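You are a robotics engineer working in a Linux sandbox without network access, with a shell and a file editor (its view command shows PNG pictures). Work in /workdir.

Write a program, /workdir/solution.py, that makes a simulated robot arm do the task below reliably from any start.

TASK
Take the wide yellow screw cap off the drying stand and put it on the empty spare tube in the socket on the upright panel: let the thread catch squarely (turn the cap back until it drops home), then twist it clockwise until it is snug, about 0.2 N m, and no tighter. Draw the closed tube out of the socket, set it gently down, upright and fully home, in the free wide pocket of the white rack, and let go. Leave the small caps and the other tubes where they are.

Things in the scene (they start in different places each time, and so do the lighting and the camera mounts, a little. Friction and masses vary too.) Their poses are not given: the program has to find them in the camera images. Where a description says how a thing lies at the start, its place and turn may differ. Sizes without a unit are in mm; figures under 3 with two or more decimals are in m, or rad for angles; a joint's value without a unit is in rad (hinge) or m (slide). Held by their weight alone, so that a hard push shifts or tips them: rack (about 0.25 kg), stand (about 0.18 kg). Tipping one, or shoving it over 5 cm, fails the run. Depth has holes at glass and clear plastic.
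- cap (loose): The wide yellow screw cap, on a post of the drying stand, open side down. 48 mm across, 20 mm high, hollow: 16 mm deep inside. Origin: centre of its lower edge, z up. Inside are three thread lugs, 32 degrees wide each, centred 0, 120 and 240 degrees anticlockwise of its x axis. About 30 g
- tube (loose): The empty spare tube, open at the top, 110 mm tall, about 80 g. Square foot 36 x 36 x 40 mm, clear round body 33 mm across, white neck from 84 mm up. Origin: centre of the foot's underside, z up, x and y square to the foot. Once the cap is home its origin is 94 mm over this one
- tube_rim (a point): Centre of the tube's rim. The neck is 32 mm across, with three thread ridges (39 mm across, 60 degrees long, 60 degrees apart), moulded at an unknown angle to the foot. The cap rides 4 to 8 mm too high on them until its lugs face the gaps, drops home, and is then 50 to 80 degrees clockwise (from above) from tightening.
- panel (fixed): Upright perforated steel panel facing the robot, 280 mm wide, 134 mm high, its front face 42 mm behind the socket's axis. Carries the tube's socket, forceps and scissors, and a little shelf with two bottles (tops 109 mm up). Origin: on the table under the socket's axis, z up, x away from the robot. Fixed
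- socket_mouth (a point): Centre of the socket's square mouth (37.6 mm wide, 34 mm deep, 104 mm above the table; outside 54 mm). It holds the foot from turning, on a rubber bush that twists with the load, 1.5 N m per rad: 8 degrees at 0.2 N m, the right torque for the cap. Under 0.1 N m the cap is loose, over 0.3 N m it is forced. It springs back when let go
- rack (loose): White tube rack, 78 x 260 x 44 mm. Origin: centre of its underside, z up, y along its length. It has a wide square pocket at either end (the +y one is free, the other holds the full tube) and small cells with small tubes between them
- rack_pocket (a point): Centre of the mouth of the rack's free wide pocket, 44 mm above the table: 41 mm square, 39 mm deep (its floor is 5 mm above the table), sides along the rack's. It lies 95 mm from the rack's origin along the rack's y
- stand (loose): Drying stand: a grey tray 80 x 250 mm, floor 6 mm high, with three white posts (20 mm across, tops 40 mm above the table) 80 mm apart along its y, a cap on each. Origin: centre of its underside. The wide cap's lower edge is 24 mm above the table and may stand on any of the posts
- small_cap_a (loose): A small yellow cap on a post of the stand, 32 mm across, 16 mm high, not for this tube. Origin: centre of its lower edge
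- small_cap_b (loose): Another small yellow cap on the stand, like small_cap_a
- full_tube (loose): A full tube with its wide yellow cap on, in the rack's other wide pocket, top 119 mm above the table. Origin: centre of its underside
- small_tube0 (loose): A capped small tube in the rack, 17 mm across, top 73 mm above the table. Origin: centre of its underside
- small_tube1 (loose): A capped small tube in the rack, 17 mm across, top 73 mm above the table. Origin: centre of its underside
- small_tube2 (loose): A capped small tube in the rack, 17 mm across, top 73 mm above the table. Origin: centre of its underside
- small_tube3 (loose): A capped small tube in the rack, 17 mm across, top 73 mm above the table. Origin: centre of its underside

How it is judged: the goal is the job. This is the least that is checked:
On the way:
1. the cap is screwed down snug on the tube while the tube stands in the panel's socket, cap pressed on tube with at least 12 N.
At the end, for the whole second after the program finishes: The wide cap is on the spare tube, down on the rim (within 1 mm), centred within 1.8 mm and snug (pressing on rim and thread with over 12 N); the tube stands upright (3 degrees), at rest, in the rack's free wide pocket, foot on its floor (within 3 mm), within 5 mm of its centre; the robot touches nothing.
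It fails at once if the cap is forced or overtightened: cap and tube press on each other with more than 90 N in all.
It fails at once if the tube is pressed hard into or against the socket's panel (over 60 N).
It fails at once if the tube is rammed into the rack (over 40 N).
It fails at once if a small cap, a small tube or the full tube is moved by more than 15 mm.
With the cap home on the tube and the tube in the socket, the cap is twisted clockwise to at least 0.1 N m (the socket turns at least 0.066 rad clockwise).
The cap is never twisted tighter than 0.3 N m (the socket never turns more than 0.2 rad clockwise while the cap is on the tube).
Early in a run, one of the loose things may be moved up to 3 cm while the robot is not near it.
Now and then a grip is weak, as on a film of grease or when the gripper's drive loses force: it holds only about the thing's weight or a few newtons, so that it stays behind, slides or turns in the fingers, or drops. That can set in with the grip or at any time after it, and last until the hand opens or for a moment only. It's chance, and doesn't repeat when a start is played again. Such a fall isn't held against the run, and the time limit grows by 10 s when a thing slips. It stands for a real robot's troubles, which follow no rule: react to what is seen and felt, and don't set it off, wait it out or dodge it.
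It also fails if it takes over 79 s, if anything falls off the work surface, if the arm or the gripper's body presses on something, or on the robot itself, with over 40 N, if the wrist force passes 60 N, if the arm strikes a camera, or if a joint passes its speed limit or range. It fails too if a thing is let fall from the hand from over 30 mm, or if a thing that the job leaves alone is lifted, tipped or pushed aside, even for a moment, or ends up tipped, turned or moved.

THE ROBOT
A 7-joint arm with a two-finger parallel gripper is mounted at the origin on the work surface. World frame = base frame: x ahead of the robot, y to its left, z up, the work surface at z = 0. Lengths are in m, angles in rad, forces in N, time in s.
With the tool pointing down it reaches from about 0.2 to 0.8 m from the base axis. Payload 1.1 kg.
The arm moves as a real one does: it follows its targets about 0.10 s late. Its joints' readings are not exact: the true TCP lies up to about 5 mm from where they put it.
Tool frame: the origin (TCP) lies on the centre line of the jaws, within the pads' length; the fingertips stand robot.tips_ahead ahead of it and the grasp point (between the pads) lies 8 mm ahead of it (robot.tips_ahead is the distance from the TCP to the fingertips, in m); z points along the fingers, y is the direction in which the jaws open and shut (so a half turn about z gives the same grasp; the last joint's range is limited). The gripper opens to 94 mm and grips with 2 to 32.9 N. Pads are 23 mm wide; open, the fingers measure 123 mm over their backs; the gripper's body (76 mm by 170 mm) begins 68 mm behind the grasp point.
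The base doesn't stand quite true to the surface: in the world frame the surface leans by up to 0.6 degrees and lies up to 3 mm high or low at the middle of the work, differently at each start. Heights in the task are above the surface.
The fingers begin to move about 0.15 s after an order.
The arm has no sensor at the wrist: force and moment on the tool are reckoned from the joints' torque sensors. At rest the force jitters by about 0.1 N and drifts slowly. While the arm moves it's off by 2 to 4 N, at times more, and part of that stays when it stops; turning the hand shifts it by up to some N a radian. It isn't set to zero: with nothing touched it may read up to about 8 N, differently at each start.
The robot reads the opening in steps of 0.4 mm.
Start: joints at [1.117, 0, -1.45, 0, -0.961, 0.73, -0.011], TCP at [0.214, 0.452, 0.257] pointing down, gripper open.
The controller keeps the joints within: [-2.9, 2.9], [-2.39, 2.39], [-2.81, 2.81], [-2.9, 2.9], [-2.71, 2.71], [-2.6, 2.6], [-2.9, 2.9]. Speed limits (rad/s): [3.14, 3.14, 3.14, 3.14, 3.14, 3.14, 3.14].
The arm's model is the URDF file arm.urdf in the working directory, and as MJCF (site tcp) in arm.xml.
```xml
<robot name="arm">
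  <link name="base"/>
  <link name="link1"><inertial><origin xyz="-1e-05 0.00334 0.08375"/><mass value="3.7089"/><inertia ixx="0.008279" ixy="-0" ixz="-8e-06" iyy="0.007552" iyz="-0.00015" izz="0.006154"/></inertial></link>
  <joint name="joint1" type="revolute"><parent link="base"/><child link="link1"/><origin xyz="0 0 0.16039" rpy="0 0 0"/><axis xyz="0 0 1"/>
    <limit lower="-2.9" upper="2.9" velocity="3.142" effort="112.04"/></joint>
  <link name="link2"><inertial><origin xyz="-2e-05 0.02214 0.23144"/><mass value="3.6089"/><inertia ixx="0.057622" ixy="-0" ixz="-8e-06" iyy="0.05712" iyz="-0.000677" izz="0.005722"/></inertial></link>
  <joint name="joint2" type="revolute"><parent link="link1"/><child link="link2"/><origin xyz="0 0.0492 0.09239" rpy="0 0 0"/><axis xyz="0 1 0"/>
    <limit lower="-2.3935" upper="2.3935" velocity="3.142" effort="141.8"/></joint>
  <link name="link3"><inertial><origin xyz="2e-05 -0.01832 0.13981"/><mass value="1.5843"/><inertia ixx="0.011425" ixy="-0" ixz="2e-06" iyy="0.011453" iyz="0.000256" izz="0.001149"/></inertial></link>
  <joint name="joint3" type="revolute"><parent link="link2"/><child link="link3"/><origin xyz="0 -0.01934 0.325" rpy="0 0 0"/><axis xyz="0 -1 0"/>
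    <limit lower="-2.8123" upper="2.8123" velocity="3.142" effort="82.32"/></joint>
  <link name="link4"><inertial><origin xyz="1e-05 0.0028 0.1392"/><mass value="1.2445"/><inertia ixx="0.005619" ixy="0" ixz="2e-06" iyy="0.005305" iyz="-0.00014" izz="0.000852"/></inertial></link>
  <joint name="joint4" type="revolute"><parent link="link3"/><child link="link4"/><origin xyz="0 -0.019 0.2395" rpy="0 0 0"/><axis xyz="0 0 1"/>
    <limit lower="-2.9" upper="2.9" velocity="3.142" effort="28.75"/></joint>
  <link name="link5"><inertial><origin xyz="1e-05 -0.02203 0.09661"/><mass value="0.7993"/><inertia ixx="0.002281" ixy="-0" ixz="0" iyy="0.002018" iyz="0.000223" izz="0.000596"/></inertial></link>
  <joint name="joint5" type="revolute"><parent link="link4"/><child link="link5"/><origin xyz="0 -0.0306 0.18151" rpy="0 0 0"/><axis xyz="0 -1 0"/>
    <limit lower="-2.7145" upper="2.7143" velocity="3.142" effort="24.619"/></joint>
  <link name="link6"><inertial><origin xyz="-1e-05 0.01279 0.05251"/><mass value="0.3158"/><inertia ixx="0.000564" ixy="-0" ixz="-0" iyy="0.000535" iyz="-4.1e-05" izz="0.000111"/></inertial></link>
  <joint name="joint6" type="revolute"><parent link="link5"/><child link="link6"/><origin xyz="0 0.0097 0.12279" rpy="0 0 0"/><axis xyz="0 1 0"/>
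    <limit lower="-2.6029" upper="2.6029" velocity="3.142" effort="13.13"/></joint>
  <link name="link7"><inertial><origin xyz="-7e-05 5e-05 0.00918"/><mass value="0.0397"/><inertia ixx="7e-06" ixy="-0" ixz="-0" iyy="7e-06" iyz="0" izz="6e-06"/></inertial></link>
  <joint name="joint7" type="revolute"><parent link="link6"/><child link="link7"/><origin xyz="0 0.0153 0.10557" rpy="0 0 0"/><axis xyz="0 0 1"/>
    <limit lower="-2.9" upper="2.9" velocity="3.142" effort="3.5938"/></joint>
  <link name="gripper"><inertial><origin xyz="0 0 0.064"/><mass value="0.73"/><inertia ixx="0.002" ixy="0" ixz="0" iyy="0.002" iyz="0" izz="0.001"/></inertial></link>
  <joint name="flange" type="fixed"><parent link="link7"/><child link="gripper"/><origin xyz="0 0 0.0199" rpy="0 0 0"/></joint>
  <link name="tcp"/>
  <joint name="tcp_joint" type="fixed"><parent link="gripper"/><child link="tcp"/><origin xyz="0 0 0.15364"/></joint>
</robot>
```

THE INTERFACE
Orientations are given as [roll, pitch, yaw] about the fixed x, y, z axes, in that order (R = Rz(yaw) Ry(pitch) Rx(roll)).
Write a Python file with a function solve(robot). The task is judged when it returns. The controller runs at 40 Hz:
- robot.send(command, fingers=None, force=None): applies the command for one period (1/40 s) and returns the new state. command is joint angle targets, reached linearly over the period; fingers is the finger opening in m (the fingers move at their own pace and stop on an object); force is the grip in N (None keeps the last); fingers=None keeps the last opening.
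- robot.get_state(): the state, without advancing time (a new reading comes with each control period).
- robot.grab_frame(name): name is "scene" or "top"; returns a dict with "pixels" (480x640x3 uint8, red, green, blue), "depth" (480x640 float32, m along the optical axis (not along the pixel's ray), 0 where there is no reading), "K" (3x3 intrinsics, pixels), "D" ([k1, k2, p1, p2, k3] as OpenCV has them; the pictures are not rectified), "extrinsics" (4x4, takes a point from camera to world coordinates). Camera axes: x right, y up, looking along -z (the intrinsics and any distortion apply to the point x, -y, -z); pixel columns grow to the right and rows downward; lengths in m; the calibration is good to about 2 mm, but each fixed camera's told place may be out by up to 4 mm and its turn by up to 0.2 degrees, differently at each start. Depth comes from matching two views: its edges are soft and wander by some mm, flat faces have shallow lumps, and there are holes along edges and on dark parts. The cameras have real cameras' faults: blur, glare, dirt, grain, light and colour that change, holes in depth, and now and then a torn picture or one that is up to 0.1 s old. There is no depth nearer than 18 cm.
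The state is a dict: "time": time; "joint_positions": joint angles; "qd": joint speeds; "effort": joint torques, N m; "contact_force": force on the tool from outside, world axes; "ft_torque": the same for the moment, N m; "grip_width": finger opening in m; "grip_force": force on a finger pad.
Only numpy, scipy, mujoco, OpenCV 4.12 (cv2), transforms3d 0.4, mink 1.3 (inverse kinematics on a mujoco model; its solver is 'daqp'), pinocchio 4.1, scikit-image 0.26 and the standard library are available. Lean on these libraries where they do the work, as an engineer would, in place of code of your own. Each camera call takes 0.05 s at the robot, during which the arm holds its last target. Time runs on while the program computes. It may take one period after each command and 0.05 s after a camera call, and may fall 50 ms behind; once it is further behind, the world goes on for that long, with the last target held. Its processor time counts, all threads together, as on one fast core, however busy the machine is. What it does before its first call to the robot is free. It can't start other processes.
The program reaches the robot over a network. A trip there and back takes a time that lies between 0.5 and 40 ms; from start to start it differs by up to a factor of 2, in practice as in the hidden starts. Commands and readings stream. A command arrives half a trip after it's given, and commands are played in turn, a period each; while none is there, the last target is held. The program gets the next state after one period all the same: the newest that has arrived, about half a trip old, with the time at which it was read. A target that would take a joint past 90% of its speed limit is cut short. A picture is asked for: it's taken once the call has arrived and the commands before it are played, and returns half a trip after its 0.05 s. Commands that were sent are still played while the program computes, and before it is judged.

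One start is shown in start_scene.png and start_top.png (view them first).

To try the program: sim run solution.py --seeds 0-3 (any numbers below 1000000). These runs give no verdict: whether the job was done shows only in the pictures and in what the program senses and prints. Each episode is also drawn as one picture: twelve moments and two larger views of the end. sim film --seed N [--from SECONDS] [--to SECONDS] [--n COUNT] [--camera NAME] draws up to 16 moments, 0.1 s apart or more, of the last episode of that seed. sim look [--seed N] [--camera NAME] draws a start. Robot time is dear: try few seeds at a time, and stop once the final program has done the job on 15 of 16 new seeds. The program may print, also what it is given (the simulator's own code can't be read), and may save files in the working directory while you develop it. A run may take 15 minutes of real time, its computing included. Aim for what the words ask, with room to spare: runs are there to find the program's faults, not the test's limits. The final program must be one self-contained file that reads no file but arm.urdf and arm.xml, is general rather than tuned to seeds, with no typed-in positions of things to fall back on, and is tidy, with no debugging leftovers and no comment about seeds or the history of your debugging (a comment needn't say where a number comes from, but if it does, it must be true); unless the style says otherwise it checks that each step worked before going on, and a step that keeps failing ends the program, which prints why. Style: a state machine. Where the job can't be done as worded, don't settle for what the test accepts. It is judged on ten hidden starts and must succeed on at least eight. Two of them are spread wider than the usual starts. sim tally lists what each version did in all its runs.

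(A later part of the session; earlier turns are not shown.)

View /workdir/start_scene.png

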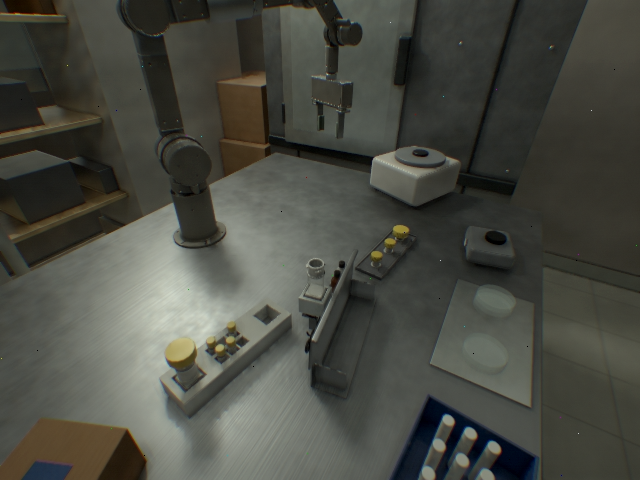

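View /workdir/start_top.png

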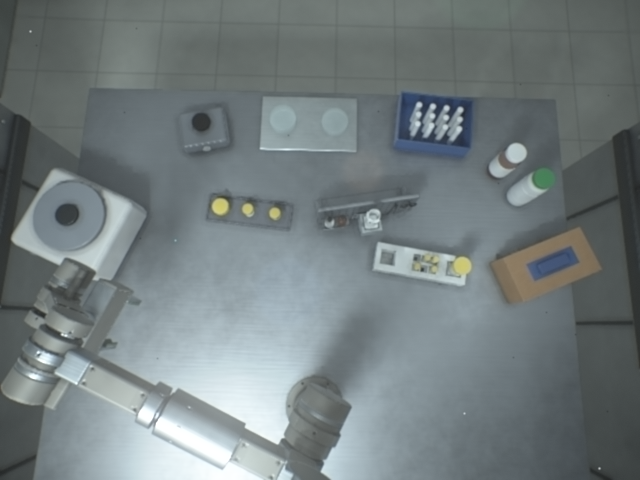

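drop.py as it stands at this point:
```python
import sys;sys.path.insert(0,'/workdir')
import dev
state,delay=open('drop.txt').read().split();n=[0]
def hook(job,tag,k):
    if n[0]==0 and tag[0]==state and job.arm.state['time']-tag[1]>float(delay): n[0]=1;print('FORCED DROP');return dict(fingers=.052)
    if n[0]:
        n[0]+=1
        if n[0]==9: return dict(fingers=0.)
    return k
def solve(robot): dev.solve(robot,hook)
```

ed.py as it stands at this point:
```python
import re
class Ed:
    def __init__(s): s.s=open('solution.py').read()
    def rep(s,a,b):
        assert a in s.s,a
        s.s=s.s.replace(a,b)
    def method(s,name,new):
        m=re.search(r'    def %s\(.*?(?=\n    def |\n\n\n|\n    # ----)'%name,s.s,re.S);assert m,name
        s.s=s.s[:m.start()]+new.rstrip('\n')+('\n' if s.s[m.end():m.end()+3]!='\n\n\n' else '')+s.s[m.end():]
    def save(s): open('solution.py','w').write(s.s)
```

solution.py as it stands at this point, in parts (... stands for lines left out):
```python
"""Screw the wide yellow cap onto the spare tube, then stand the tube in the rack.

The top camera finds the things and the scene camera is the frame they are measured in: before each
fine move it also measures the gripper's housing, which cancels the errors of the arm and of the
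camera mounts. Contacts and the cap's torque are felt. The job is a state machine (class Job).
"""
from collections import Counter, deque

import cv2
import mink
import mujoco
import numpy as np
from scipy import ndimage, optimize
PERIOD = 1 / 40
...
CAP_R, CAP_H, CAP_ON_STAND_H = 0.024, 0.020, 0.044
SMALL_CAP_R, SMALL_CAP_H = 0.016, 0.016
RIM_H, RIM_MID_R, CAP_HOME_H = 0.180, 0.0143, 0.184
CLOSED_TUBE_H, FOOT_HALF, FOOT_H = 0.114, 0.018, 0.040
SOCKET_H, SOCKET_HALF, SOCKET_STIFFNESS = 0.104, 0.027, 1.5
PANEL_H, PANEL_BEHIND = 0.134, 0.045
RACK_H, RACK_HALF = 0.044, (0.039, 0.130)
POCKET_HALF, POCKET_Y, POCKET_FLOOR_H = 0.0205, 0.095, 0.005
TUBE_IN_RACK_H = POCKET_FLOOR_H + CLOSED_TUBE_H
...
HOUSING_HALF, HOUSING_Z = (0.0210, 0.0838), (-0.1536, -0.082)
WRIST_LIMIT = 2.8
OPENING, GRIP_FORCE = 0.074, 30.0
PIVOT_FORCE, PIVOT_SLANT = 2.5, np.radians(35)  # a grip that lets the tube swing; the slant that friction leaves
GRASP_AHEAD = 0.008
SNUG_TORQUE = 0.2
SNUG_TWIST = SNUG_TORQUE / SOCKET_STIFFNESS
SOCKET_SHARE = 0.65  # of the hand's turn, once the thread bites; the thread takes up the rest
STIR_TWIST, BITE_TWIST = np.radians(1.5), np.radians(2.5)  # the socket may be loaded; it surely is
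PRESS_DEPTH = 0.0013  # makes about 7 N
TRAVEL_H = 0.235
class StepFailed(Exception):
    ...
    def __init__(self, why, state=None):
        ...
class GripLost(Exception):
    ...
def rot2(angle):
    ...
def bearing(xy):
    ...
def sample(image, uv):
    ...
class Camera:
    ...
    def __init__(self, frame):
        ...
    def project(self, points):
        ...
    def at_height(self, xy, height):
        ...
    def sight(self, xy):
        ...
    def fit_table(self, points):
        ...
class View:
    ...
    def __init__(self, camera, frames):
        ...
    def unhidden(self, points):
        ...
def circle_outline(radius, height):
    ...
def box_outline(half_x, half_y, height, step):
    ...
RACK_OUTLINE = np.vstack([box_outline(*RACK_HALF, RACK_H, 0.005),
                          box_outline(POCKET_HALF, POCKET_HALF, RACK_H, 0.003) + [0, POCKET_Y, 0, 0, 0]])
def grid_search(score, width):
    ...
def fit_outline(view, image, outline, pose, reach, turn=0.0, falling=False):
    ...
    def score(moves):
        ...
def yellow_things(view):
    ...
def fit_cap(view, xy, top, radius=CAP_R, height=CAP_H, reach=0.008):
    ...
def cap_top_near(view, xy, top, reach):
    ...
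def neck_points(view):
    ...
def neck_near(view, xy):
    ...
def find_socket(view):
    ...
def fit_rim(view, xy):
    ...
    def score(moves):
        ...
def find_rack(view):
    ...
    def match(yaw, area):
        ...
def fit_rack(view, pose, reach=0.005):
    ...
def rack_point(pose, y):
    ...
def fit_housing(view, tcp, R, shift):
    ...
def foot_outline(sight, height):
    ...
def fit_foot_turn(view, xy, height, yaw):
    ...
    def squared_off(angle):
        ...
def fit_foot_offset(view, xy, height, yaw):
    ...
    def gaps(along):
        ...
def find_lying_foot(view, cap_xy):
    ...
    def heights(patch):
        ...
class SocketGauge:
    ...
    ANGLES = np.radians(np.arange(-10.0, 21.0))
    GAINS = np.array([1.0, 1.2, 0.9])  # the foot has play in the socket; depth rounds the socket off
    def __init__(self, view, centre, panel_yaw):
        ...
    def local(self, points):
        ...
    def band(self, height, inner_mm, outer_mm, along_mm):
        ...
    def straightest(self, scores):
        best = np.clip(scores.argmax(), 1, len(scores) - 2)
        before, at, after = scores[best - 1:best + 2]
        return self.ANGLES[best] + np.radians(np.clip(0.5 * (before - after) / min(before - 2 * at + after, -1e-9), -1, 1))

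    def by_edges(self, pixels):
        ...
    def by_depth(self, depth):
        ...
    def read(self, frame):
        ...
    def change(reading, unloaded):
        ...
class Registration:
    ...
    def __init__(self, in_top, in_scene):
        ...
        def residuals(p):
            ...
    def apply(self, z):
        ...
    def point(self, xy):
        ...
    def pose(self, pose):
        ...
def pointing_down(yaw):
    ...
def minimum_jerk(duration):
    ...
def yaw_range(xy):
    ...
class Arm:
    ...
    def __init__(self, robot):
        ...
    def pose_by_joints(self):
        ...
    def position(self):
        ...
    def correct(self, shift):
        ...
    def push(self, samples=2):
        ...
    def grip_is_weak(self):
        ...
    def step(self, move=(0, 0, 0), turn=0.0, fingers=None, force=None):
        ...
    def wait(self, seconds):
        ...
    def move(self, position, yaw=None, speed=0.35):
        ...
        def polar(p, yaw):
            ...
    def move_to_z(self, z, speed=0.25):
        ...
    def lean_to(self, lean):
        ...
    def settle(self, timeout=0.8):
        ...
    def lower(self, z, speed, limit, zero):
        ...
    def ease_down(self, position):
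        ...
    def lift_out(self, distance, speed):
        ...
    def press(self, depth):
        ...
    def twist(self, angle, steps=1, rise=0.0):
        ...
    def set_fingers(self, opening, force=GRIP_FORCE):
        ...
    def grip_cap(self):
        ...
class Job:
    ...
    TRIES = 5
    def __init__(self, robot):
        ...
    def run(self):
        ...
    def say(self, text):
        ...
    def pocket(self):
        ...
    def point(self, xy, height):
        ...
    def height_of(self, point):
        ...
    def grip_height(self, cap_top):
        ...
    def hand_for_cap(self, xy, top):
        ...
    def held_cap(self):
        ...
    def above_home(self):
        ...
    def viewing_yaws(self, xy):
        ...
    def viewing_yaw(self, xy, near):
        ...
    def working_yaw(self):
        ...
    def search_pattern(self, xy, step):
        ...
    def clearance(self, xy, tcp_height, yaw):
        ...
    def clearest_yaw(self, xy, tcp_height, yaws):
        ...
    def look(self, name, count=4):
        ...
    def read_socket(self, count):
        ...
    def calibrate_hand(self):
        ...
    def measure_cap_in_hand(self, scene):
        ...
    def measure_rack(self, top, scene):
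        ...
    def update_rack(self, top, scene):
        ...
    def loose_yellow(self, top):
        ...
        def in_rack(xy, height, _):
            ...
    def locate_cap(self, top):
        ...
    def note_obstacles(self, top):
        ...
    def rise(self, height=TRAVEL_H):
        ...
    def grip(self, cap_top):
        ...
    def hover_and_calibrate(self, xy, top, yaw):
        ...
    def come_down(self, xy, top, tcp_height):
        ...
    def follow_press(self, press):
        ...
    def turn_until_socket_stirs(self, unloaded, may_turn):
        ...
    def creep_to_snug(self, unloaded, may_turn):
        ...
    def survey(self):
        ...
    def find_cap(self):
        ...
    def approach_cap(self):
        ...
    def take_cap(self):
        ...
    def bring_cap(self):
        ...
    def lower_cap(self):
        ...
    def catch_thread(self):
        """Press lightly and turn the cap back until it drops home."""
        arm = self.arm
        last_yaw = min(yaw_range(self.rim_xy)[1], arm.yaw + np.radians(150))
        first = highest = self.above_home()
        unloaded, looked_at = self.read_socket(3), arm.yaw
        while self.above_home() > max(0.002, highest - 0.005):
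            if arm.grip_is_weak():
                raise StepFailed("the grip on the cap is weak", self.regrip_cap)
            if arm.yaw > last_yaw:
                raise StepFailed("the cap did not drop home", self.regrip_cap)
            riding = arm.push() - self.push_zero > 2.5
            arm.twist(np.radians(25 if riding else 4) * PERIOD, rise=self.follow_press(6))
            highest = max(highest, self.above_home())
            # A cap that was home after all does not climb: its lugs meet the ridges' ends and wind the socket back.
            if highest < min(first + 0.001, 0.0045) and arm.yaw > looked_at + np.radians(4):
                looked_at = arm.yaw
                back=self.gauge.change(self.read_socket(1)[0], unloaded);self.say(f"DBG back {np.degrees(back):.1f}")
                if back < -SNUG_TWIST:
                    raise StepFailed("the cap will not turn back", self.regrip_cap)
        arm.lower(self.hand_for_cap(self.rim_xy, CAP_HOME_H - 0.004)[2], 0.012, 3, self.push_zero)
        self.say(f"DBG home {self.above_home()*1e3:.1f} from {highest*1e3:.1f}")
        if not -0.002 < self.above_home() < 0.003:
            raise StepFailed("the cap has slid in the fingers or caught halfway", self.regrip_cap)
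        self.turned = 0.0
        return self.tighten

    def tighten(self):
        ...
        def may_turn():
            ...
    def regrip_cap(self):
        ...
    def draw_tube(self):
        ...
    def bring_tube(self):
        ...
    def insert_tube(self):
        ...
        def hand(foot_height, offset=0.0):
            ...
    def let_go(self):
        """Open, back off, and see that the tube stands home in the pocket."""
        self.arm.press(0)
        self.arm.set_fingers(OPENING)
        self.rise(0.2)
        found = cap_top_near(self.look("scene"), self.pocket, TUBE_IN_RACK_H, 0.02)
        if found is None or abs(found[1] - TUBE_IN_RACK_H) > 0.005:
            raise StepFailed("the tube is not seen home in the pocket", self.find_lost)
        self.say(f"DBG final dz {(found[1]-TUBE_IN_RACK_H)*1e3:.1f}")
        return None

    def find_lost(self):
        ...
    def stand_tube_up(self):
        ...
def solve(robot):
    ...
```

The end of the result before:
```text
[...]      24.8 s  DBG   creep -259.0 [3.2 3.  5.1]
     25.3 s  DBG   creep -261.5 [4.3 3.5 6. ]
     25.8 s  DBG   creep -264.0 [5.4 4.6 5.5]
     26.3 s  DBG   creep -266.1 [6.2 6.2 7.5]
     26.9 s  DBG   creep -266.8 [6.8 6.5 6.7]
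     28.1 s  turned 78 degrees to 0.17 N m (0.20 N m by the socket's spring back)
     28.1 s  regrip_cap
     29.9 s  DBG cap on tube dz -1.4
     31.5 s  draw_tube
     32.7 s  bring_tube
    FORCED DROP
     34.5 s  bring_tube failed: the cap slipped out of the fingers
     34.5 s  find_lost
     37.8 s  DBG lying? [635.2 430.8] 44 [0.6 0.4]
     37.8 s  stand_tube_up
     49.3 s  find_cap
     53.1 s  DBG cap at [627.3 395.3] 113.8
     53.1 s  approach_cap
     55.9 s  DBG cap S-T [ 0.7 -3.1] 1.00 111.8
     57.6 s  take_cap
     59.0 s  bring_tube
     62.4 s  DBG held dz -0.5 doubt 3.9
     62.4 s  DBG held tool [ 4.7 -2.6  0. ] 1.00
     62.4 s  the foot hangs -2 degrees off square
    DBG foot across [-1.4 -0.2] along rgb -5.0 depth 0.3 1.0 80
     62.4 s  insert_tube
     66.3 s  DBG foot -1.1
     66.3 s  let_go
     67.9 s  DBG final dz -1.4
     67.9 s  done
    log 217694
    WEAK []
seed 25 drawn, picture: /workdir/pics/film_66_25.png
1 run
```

```bash
cd /workdir; echo bring_cap 0.2 > drop.txt; sim run drop.py --seeds 27 | grep -v "DBG \(reg\|rack\|shift\)"
```

```text
seed 27: ran (28.21 s, 0.2 s of it while the program computed)
  peaks (forces smoothed over 0.04 s; joint_speed as a share of its limit): {'wrist_N': 1.8, 'joint_speed': 0.64}
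  printed:
      0.0 s  survey
      0.0 s  DBG cap at [ 401.  -334.1] 44.5
      0.0 s  find_cap
      3.7 s  DBG cap at [ 400.9 -334.1] 44.3
      3.7 s  approach_cap
      3.7 s  DBG clearance 0.02 turn 0.0
      6.0 s  DBG cap S-T [-0.2 -0.4] 1.00 44.6
      7.7 s  take_cap
      9.1 s  bring_cap
    FORCED DROP
      9.8 s  bring_cap failed: the cap slipped out of the fingers
      9.8 s  find_lost
     13.5 s  DBG cap at [ 403.9 -276. ] 28.0
     13.5 s  approach_cap
     13.5 s  DBG clearance 0.02 turn 0.34906585039886595
     18.8 s  DBG cap S-T [-15.   32.4] 0.67 33.8
     18.8 s  approach_cap failed: the cap has been moved
     18.8 s  find_cap
     21.1 s  find_cap failed: the wide cap is not in sight
     21.1 s  find_lost
     26.6 s  find_lost failed: the cap is nowhere to be seen in a pose that the hand can take it from
     26.6 s  giving up: the cap is nowhere to be seen in a pose that the hand can take it from
    log 201814
    WEAK []
seed 27 drawn, picture: /workdir/pics/film_67_27.png
1 run
```

View /workdir/pics/film_67_27.png

```bash
cd /workdir; python -c "
import cv2,pickle,numpy as np,solution as S
v=pickle.load(open('data/v_201814.pkl','rb'))
uv=v.camera.project(np.array([.40,-.28,.03])).astype(int);t=cv2.resize(v.rgb[uv[1]-50:uv[1]+50,uv[0]-50:uv[0]+50,::-1].astype(np.uint8),(700,700),interpolation=cv2.INTER_CUBIC)
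h=cv2.applyColorMap(cv2.resize(np.clip(np.nan_to_num(v.height[uv[1]-50:uv[1]+50,uv[0]-50:uv[0]+50])*5000,0,255).astype(np.uint8),(700,700)),cv2.COLORMAP_JET)
cv2.imwrite('p.png',np.hstack([t,h]));print(S.yellow_things(v))"
```

View /workdir/p.png

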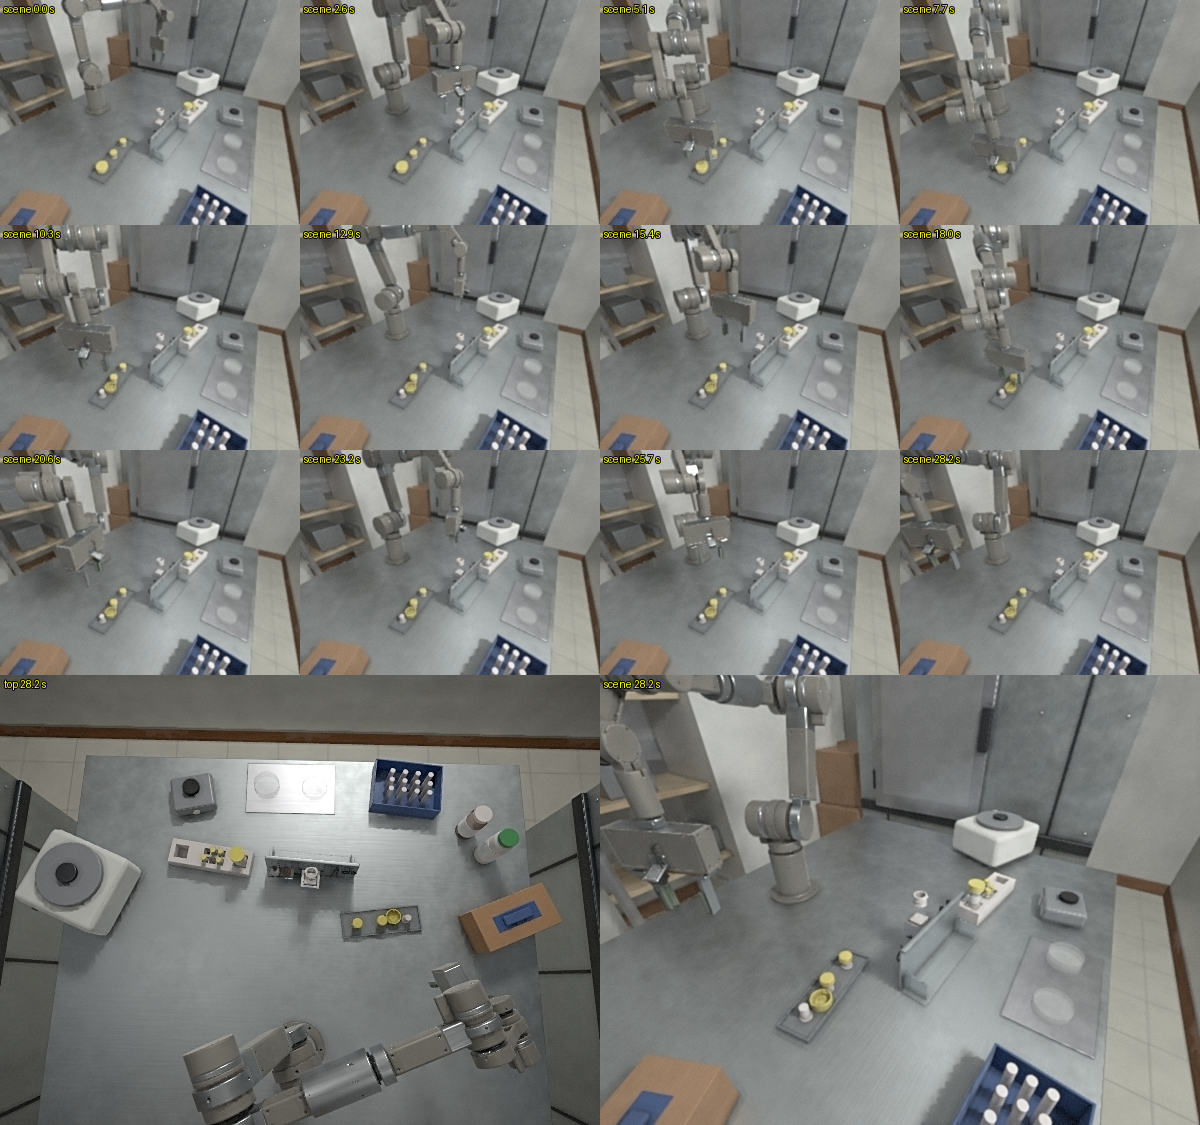

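```text
[(array([0.58711946, 0.25782317]), 0.06365527212619781, 0.03385448170907444), (array([0.56619692, 0.1886764 ]), 0.11797482520341873, 0.03986676372174177), (array([0.57366294, 0.29829651]), 0.06599196791648865, 0.015515261311481352), (array([ 0.39557636, -0.26286355]), 0.029208943247795105, 0.036155637557097865), (array([ 0.38036832, -0.17974427]), 0.04151991009712219, 0.028634822083893993)]
```

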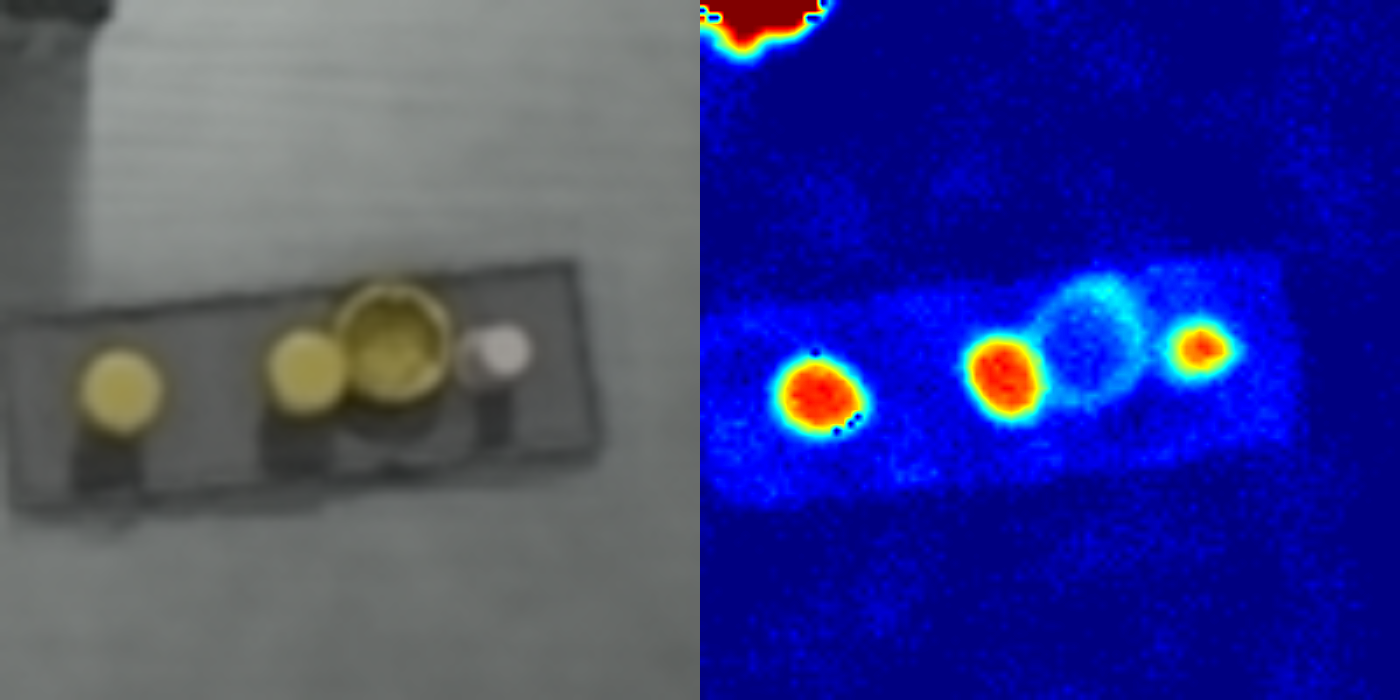

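```bash
cd /workdir; cp solution.py v2_debug.py; python - <<'E'
from ed import Ed
e=Ed()
e.rep('''                back=self.gauge.change(self.read_socket(1)[0], unloaded);self.say(f"DBG back {np.degrees(back):.1f}")
                if back < -SNUG_TWIST:''','''                if self.gauge.change(self.read_socket(1)[0], unloaded) < -SNUG_TWIST:''')
e.s='\n'.join(l for l in e.s.split('\n') if 'DBG' not in l)
e.rep("camera mounts. Contacts and the cap's torque are felt. The job is a state machine (class Job).","camera mounts. Contacts are felt; the cap's torque is read from the socket's twist, which the scene\ncamera watches. The job is a state machine (class Job).")
e.rep("""        return self.ANGLES[best] + np.radians(np.clip(0.5 * (before - after) / min(before - 2 * at + after, -1e-9), -1, 1))""","""        vertex = 0.5 * (before - after) / min(before - 2 * at + after, -1e-9)
        return self.ANGLES[best] + np.radians(np.clip(vertex, -1, 1))""")
e.rep("""        found = cap_top_near(self.look("scene"), self.pocket, TUBE_IN_RACK_H, 0.02)
        if found is None or abs(found[1] - TUBE_IN_RACK_H) > 0.005:
            raise StepFailed("the tube is not seen home in the pocket", self.find_lost)
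""","""        found = cap_top_near(self.look("scene"), self.pocket, TUBE_IN_RACK_H, 0.02)
        if found is None or abs(found[1] - TUBE_IN_RACK_H) > 0.005:
            raise StepFailed("the tube is not seen home in the pocket", self.find_lost)
        self.say(f"the cap's top is seen {1000 * found[1]:.1f} mm over the table ({1000 * TUBE_IN_RACK_H:.0f} if home)")
""")
e.save()
E
awk 'length>120{print FILENAME": "FNR": "length}' solution.py; python -m pyflakes solution.py 2>&1 | head; python - <<'E'
import ast,collections
src=open('/workdir/solution.py').read();t=ast.parse(src)
c=collections.Counter()
for n in ast.walk(t):
    if isinstance(n,ast.Name) and isinstance(n.ctx,ast.Load):c[n.id]+=1
    if isinstance(n,ast.Attribute) and isinstance(n.ctx,ast.Load):c[n.attr]+=1
for n in ast.walk(t):
    nm=n.name if isinstance(n,(ast.FunctionDef,ast.ClassDef)) else n.id if isinstance(n,ast.Name) else n.attr if isinstance(n,ast.Attribute) else None
    if nm and not c[nm] and not nm.startswith('_'):print('unused',nm)
    if isinstance(n,ast.FunctionDef):
        st={x.id for x in ast.walk(n) if isinstance(x,ast.Name) and isinstance(x.ctx,ast.Store)}|{a.arg for a in n.args.args}
        ld={x.id for x in ast.walk(n) if isinstance(x,ast.Name) and isinstance(x.ctx,ast.Load)}
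        if st-ld-{'_'}:print(n.name,st-ld)
E
grep -n -i "seed\|debug" solution.py; wc -l solution.py; sim run solution.py --seeds 100
```

```text
1277 solution.py
seed 100: ran (45.14 s, 0.14 s of it while the program computed)
  peaks (forces smoothed over 0.04 s; joint_speed as a share of its limit): {'wrist_N': 21.32, 'joint_speed': 0.56}
  printed:
      0.0 s  survey
      0.0 s  find_cap
      2.1 s  approach_cap
      7.2 s  take_cap
      8.6 s  bring_cap
     12.7 s  lower_cap
     15.0 s  catch_thread
     19.9 s  tighten
     30.2 s  turned 78 degrees to 0.20 N m (0.27 N m by the socket's spring back)
     30.2 s  regrip_cap
     34.0 s  draw_tube
     35.3 s  bring_tube
     38.2 s  insert_tube
     42.0 s  let_go
     43.5 s  the cap's top is seen 118.1 mm over the table (119 if home)
     43.5 s  done
seed 100 drawn, picture: /workdir/pics/film_68_100.png
1 run
```

```bash
cd /workdir; sim run solution.py --seeds 101-107 | tee final1.txt | grep -v "s  [a-z_]*$\|printed\|drawn"; grep -c "s  done" final1.txt
```

View /workdir/pics/film_68_100.png

```text
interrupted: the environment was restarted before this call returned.
```

```text
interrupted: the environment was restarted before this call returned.
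```

Call bash:
```json
{"restart": true}
```

```bash
cd /workdir; grep -c DBG solution.py; wc -l solution.py; python -c "import solution"; cat final1.txt | grep -v "s  [a-z_]*$"; ls -lt pics | head -12; pgrep -af "sim run"; timeout 30 sim tally | tail -25
```

```text
0
1277 solution.py
seed 101: ran (44.28 s, 0.14 s of it while the program computed)
  peaks (forces smoothed over 0.04 s; joint_speed as a share of its limit): {'wrist_N': 13.99, 'joint_speed': 0.39}
  printed:
     29.0 s  turned 80 degrees to 0.20 N m (0.30 N m by the socket's spring back)
     42.7 s  the cap's top is seen 117.8 mm over the table (119 if home)
seed 102: ran (60.28 s, 0.15 s of it while the program computed)
  peaks (forces smoothed over 0.04 s; joint_speed as a share of its limit): {'wrist_N': 12.6, 'joint_speed': 0.64}
  printed:
     34.5 s  turned 70 degrees to 0.06 N m (0.06 N m by the socket's spring back)
     34.5 s  tighten failed: the cap is not snug yet
     39.3 s  turned 3 degrees to -0.03 N m (-0.05 N m by the socket's spring back)
     39.3 s  tighten failed: the cap is not snug yet
     45.4 s  turned 10 degrees to 0.21 N m (0.18 N m by the socket's spring back)
     58.7 s  the cap's top is seen 117.4 mm over the table (119 if home)
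seed 103: ran (39.47 s, 0.14 s of it while the program computed)
  peaks (forces smoothed over 0.04 s; joint_speed as a share of its limit): {'wrist_N': 19.33, 'joint_speed': 0.51}
  printed:
     24.5 s  turned 97 degrees to 0.15 N m (0.20 N m by the socket's spring back)
     37.9 s  the cap's top is seen 118.4 mm over the table (119 if home)
seed 104: ran (48.42 s, 0.12 s of it while the program computed)
  peaks (forces smoothed over 0.04 s; joint_speed as a share of its limit): {'wrist_N': 13.99, 'joint_speed': 0.6}
  printed:
     10.4 s  take_cap failed: the grip on the cap is weak
     33.1 s  turned 75 degrees to 0.12 N m (0.21 N m by the socket's spring back)
     46.8 s  the cap's top is seen 118.5 mm over the table (119 if home)
seed 105: ran (43.27 s, 0.15 s of it while the program computed)
  peaks (forces smoothed over 0.04 s; joint_speed as a share of its limit): {'wrist_N': 22.06, 'joint_speed': 0.37}
  printed:
     27.7 s  turned 93 degrees to 0.16 N m (0.22 N m by the socket's spring back)
     41.7 s  the cap's top is seen 118.5 mm over the table (119 if home)
seed 106: ran (42.94 s, 0.15 s of it while the program computed)
  peaks (forces smoothed over 0.04 s; joint_speed as a share of its limit): {'wrist_N': 11.3, 'joint_speed': 0.56}
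  printed:
      9.3 s  take_cap failed: the grip on the cap is weak
     28.1 s  turned 106 degrees to 0.17 N m (0.20 N m by the socket's spring back)
     41.4 s  the cap's top is seen 119.0 mm over the table (119 if home)
total 96244
-rw-r--r-- 1 agent agent 1741150 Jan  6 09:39 film_68_100.png
-rw-r--r-- 1 agent agent 1773369 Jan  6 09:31 film_67_27.png
-rw-r--r-- 1 agent agent 1702343 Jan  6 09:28 film_66_25.png
-rw-r--r-- 1 agent agent  918020 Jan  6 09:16 part_3_25.png
-rw-r--r-- 1 agent agent 1576143 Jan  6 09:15 film_65_26.png
-rw-r--r-- 1 agent agent 1707165 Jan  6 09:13 film_64_25.png
-rw-r--r-- 1 agent agent 1035987 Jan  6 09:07 part_2_24.png
-rw-r--r-- 1 agent agent 1739405 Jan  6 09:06 film_63_24.png
-rw-r--r-- 1 agent agent 1706781 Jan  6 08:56 film_62_20.png
-rw-r--r-- 1 agent agent 1722517 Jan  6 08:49 film_61_23.png
-rw-r--r-- 1 agent agent 1688389 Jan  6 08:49 film_61_22.png
versions 1-1: 2 runs
version 2, cap.py: 10 runs, on seeds 2-11; peak wrist force 0 N, highest fall 0 mm, largest shift of a thing to be left alone 0 mm
version 3, e1.py: 1 runs, on seeds 3; peak wrist force 10 N, highest fall 0 mm, largest shift of a thing to be left alone 0 mm
version 4, e1.py: 1 runs, on seeds 3; peak wrist force 10 N, highest fall 0 mm, largest shift of a thing to be left alone 0 mm
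version 5, dev.py: 1 runs, on seeds 3; peak wrist force 9 N, highest fall 3 mm, largest shift of a thing to be left alone 0 mm
version 6, dev.py: 7 runs, on seeds 0-2,4-5; peak wrist force 16 N, highest fall 29 mm, largest shift of a thing to be left alone 0 mm
version 7, e2.py: 3 runs, on seeds 1-2,4; peak wrist force 14 N, highest fall 0 mm, largest shift of a thing to be left alone 0 mm
version 8, dev.py: 6 runs, on seeds 4-9; peak wrist force 30 N, highest fall 3 mm, largest shift of a thing to be left alone 1 mm
version 9, dev.py: 10 runs, on seeds 6-12; peak wrist force 14 N, highest fall 3 mm, largest shift of a thing to be left alone 0 mm
version 10, dev.py: 16 runs, on seeds 10,13-19; peak wrist force 17 N, highest fall 3 mm, largest shift of a thing to be left alone 0 mm
version 11, drop.py: 7 runs, on seeds 20,24-27; peak wrist force 15 N, highest fall 169 mm, largest shift of a thing to be left alone 4 mm
version 12, dev.py: 3 runs, on seeds 21-23; peak wrist force 21 N, highest fall 3 mm, largest shift of a thing to be left alone 0 mm
version 13, solution.py as it stands: 8 runs, on seeds 100-107; peak wrist force 22 N, highest fall 3 mm, largest shift of a thing to be left alone 0 mm
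```

```bash
cd /workdir; timeout 600 sim run solution.py --seeds 108-115 > final2.txt 2>&1; grep -v "s  [a-z_]*$\|printed\|drawn" final2.txt; grep -c "s  done" final1.txt final2.txt
```

View /workdir/pics/film_68_100.png

```text
seed 108: ran (51.78 s, 0.13 s of it while the program computed)
  peaks (forces smoothed over 0.04 s; joint_speed as a share of its limit): {'wrist_N': 11.97, 'joint_speed': 0.58}
     28.5 s  turned 71 degrees to 0.14 N m (0.12 N m by the socket's spring back)
     28.5 s  tighten failed: the cap is not snug yet
     36.1 s  turned 11 degrees to 0.16 N m (0.19 N m by the socket's spring back)
     50.1 s  the cap's top is seen 117.5 mm over the table (119 if home)
seed 109: ran (42.02 s, 0.15 s of it while the program computed)
  peaks (forces smoothed over 0.04 s; joint_speed as a share of its limit): {'wrist_N': 13.06, 'joint_speed': 0.55}
     27.4 s  turned 73 degrees to 0.20 N m (0.23 N m by the socket's spring back)
     40.4 s  the cap's top is seen 119.9 mm over the table (119 if home)
seed 110: ran (41.88 s, 0.14 s of it while the program computed)
  peaks (forces smoothed over 0.04 s; joint_speed as a share of its limit): {'wrist_N': 23.1, 'joint_speed': 0.6}
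     26.6 s  turned 74 degrees to 0.21 N m (0.32 N m by the socket's spring back)
     40.3 s  the cap's top is seen 119.9 mm over the table (119 if home)
seed 111: ran (38.85 s, 0.15 s of it while the program computed)
  peaks (forces smoothed over 0.04 s; joint_speed as a share of its limit): {'wrist_N': 21.67, 'joint_speed': 0.32}
     24.5 s  turned 75 degrees to 0.20 N m (0.28 N m by the socket's spring back)
     37.3 s  the cap's top is seen 118.9 mm over the table (119 if home)
final1.txt:6
final2.txt:4
```

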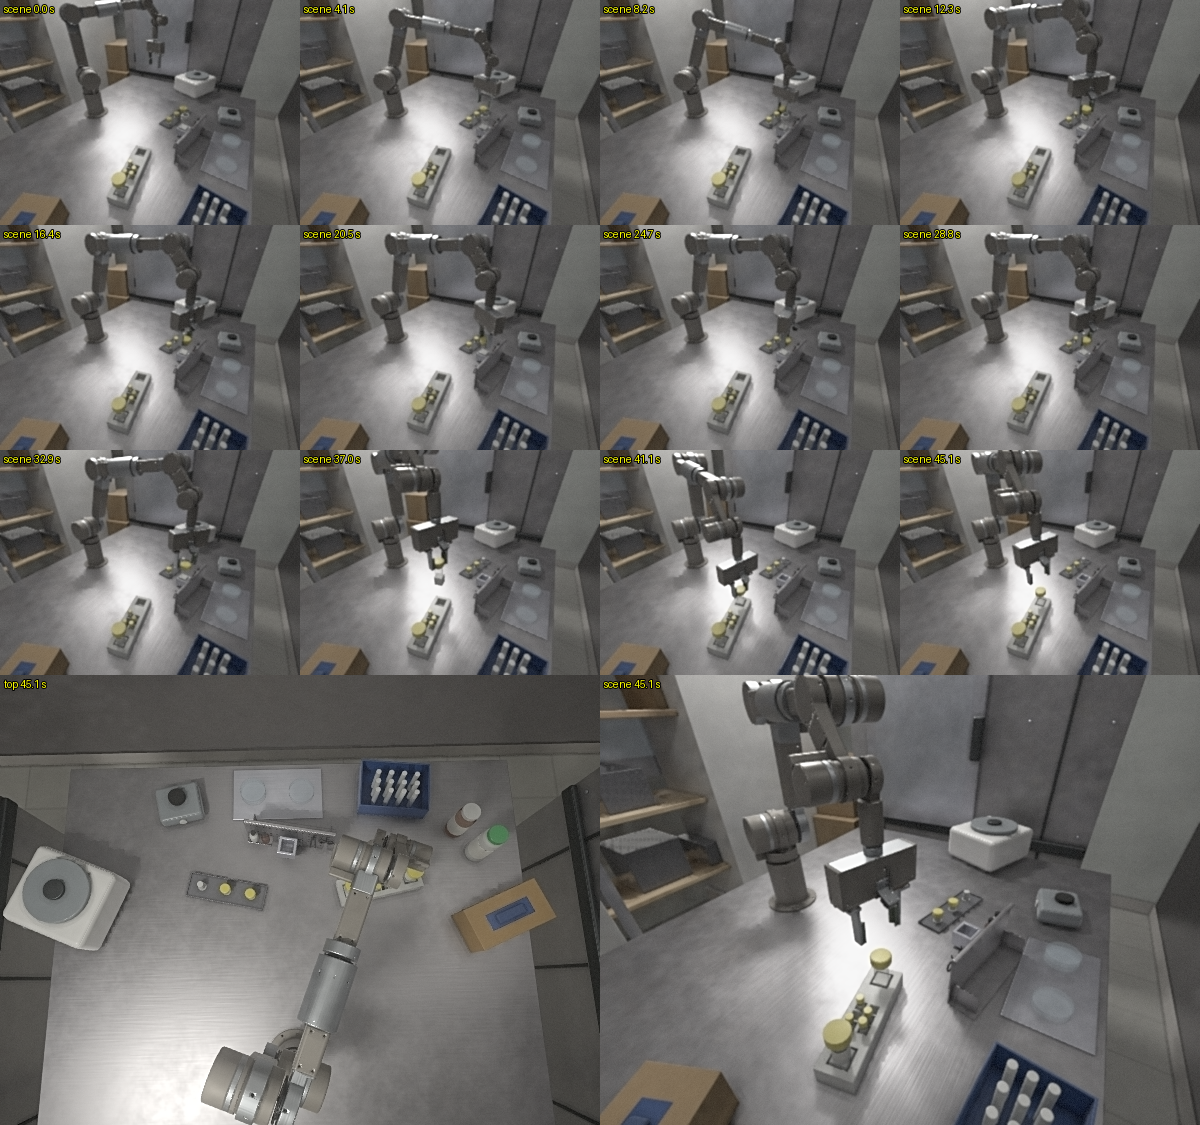

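```bash
cd /workdir; pgrep -af "sim run"; timeout 20 sim tally | tail -1; grep -c DBG solution.py
```

```text
version 13, solution.py as it stands: 16 runs, on seeds 100-115; peak wrist force 23 N, highest fall 3 mm, largest shift of a thing to be left alone 0 mm
0
```

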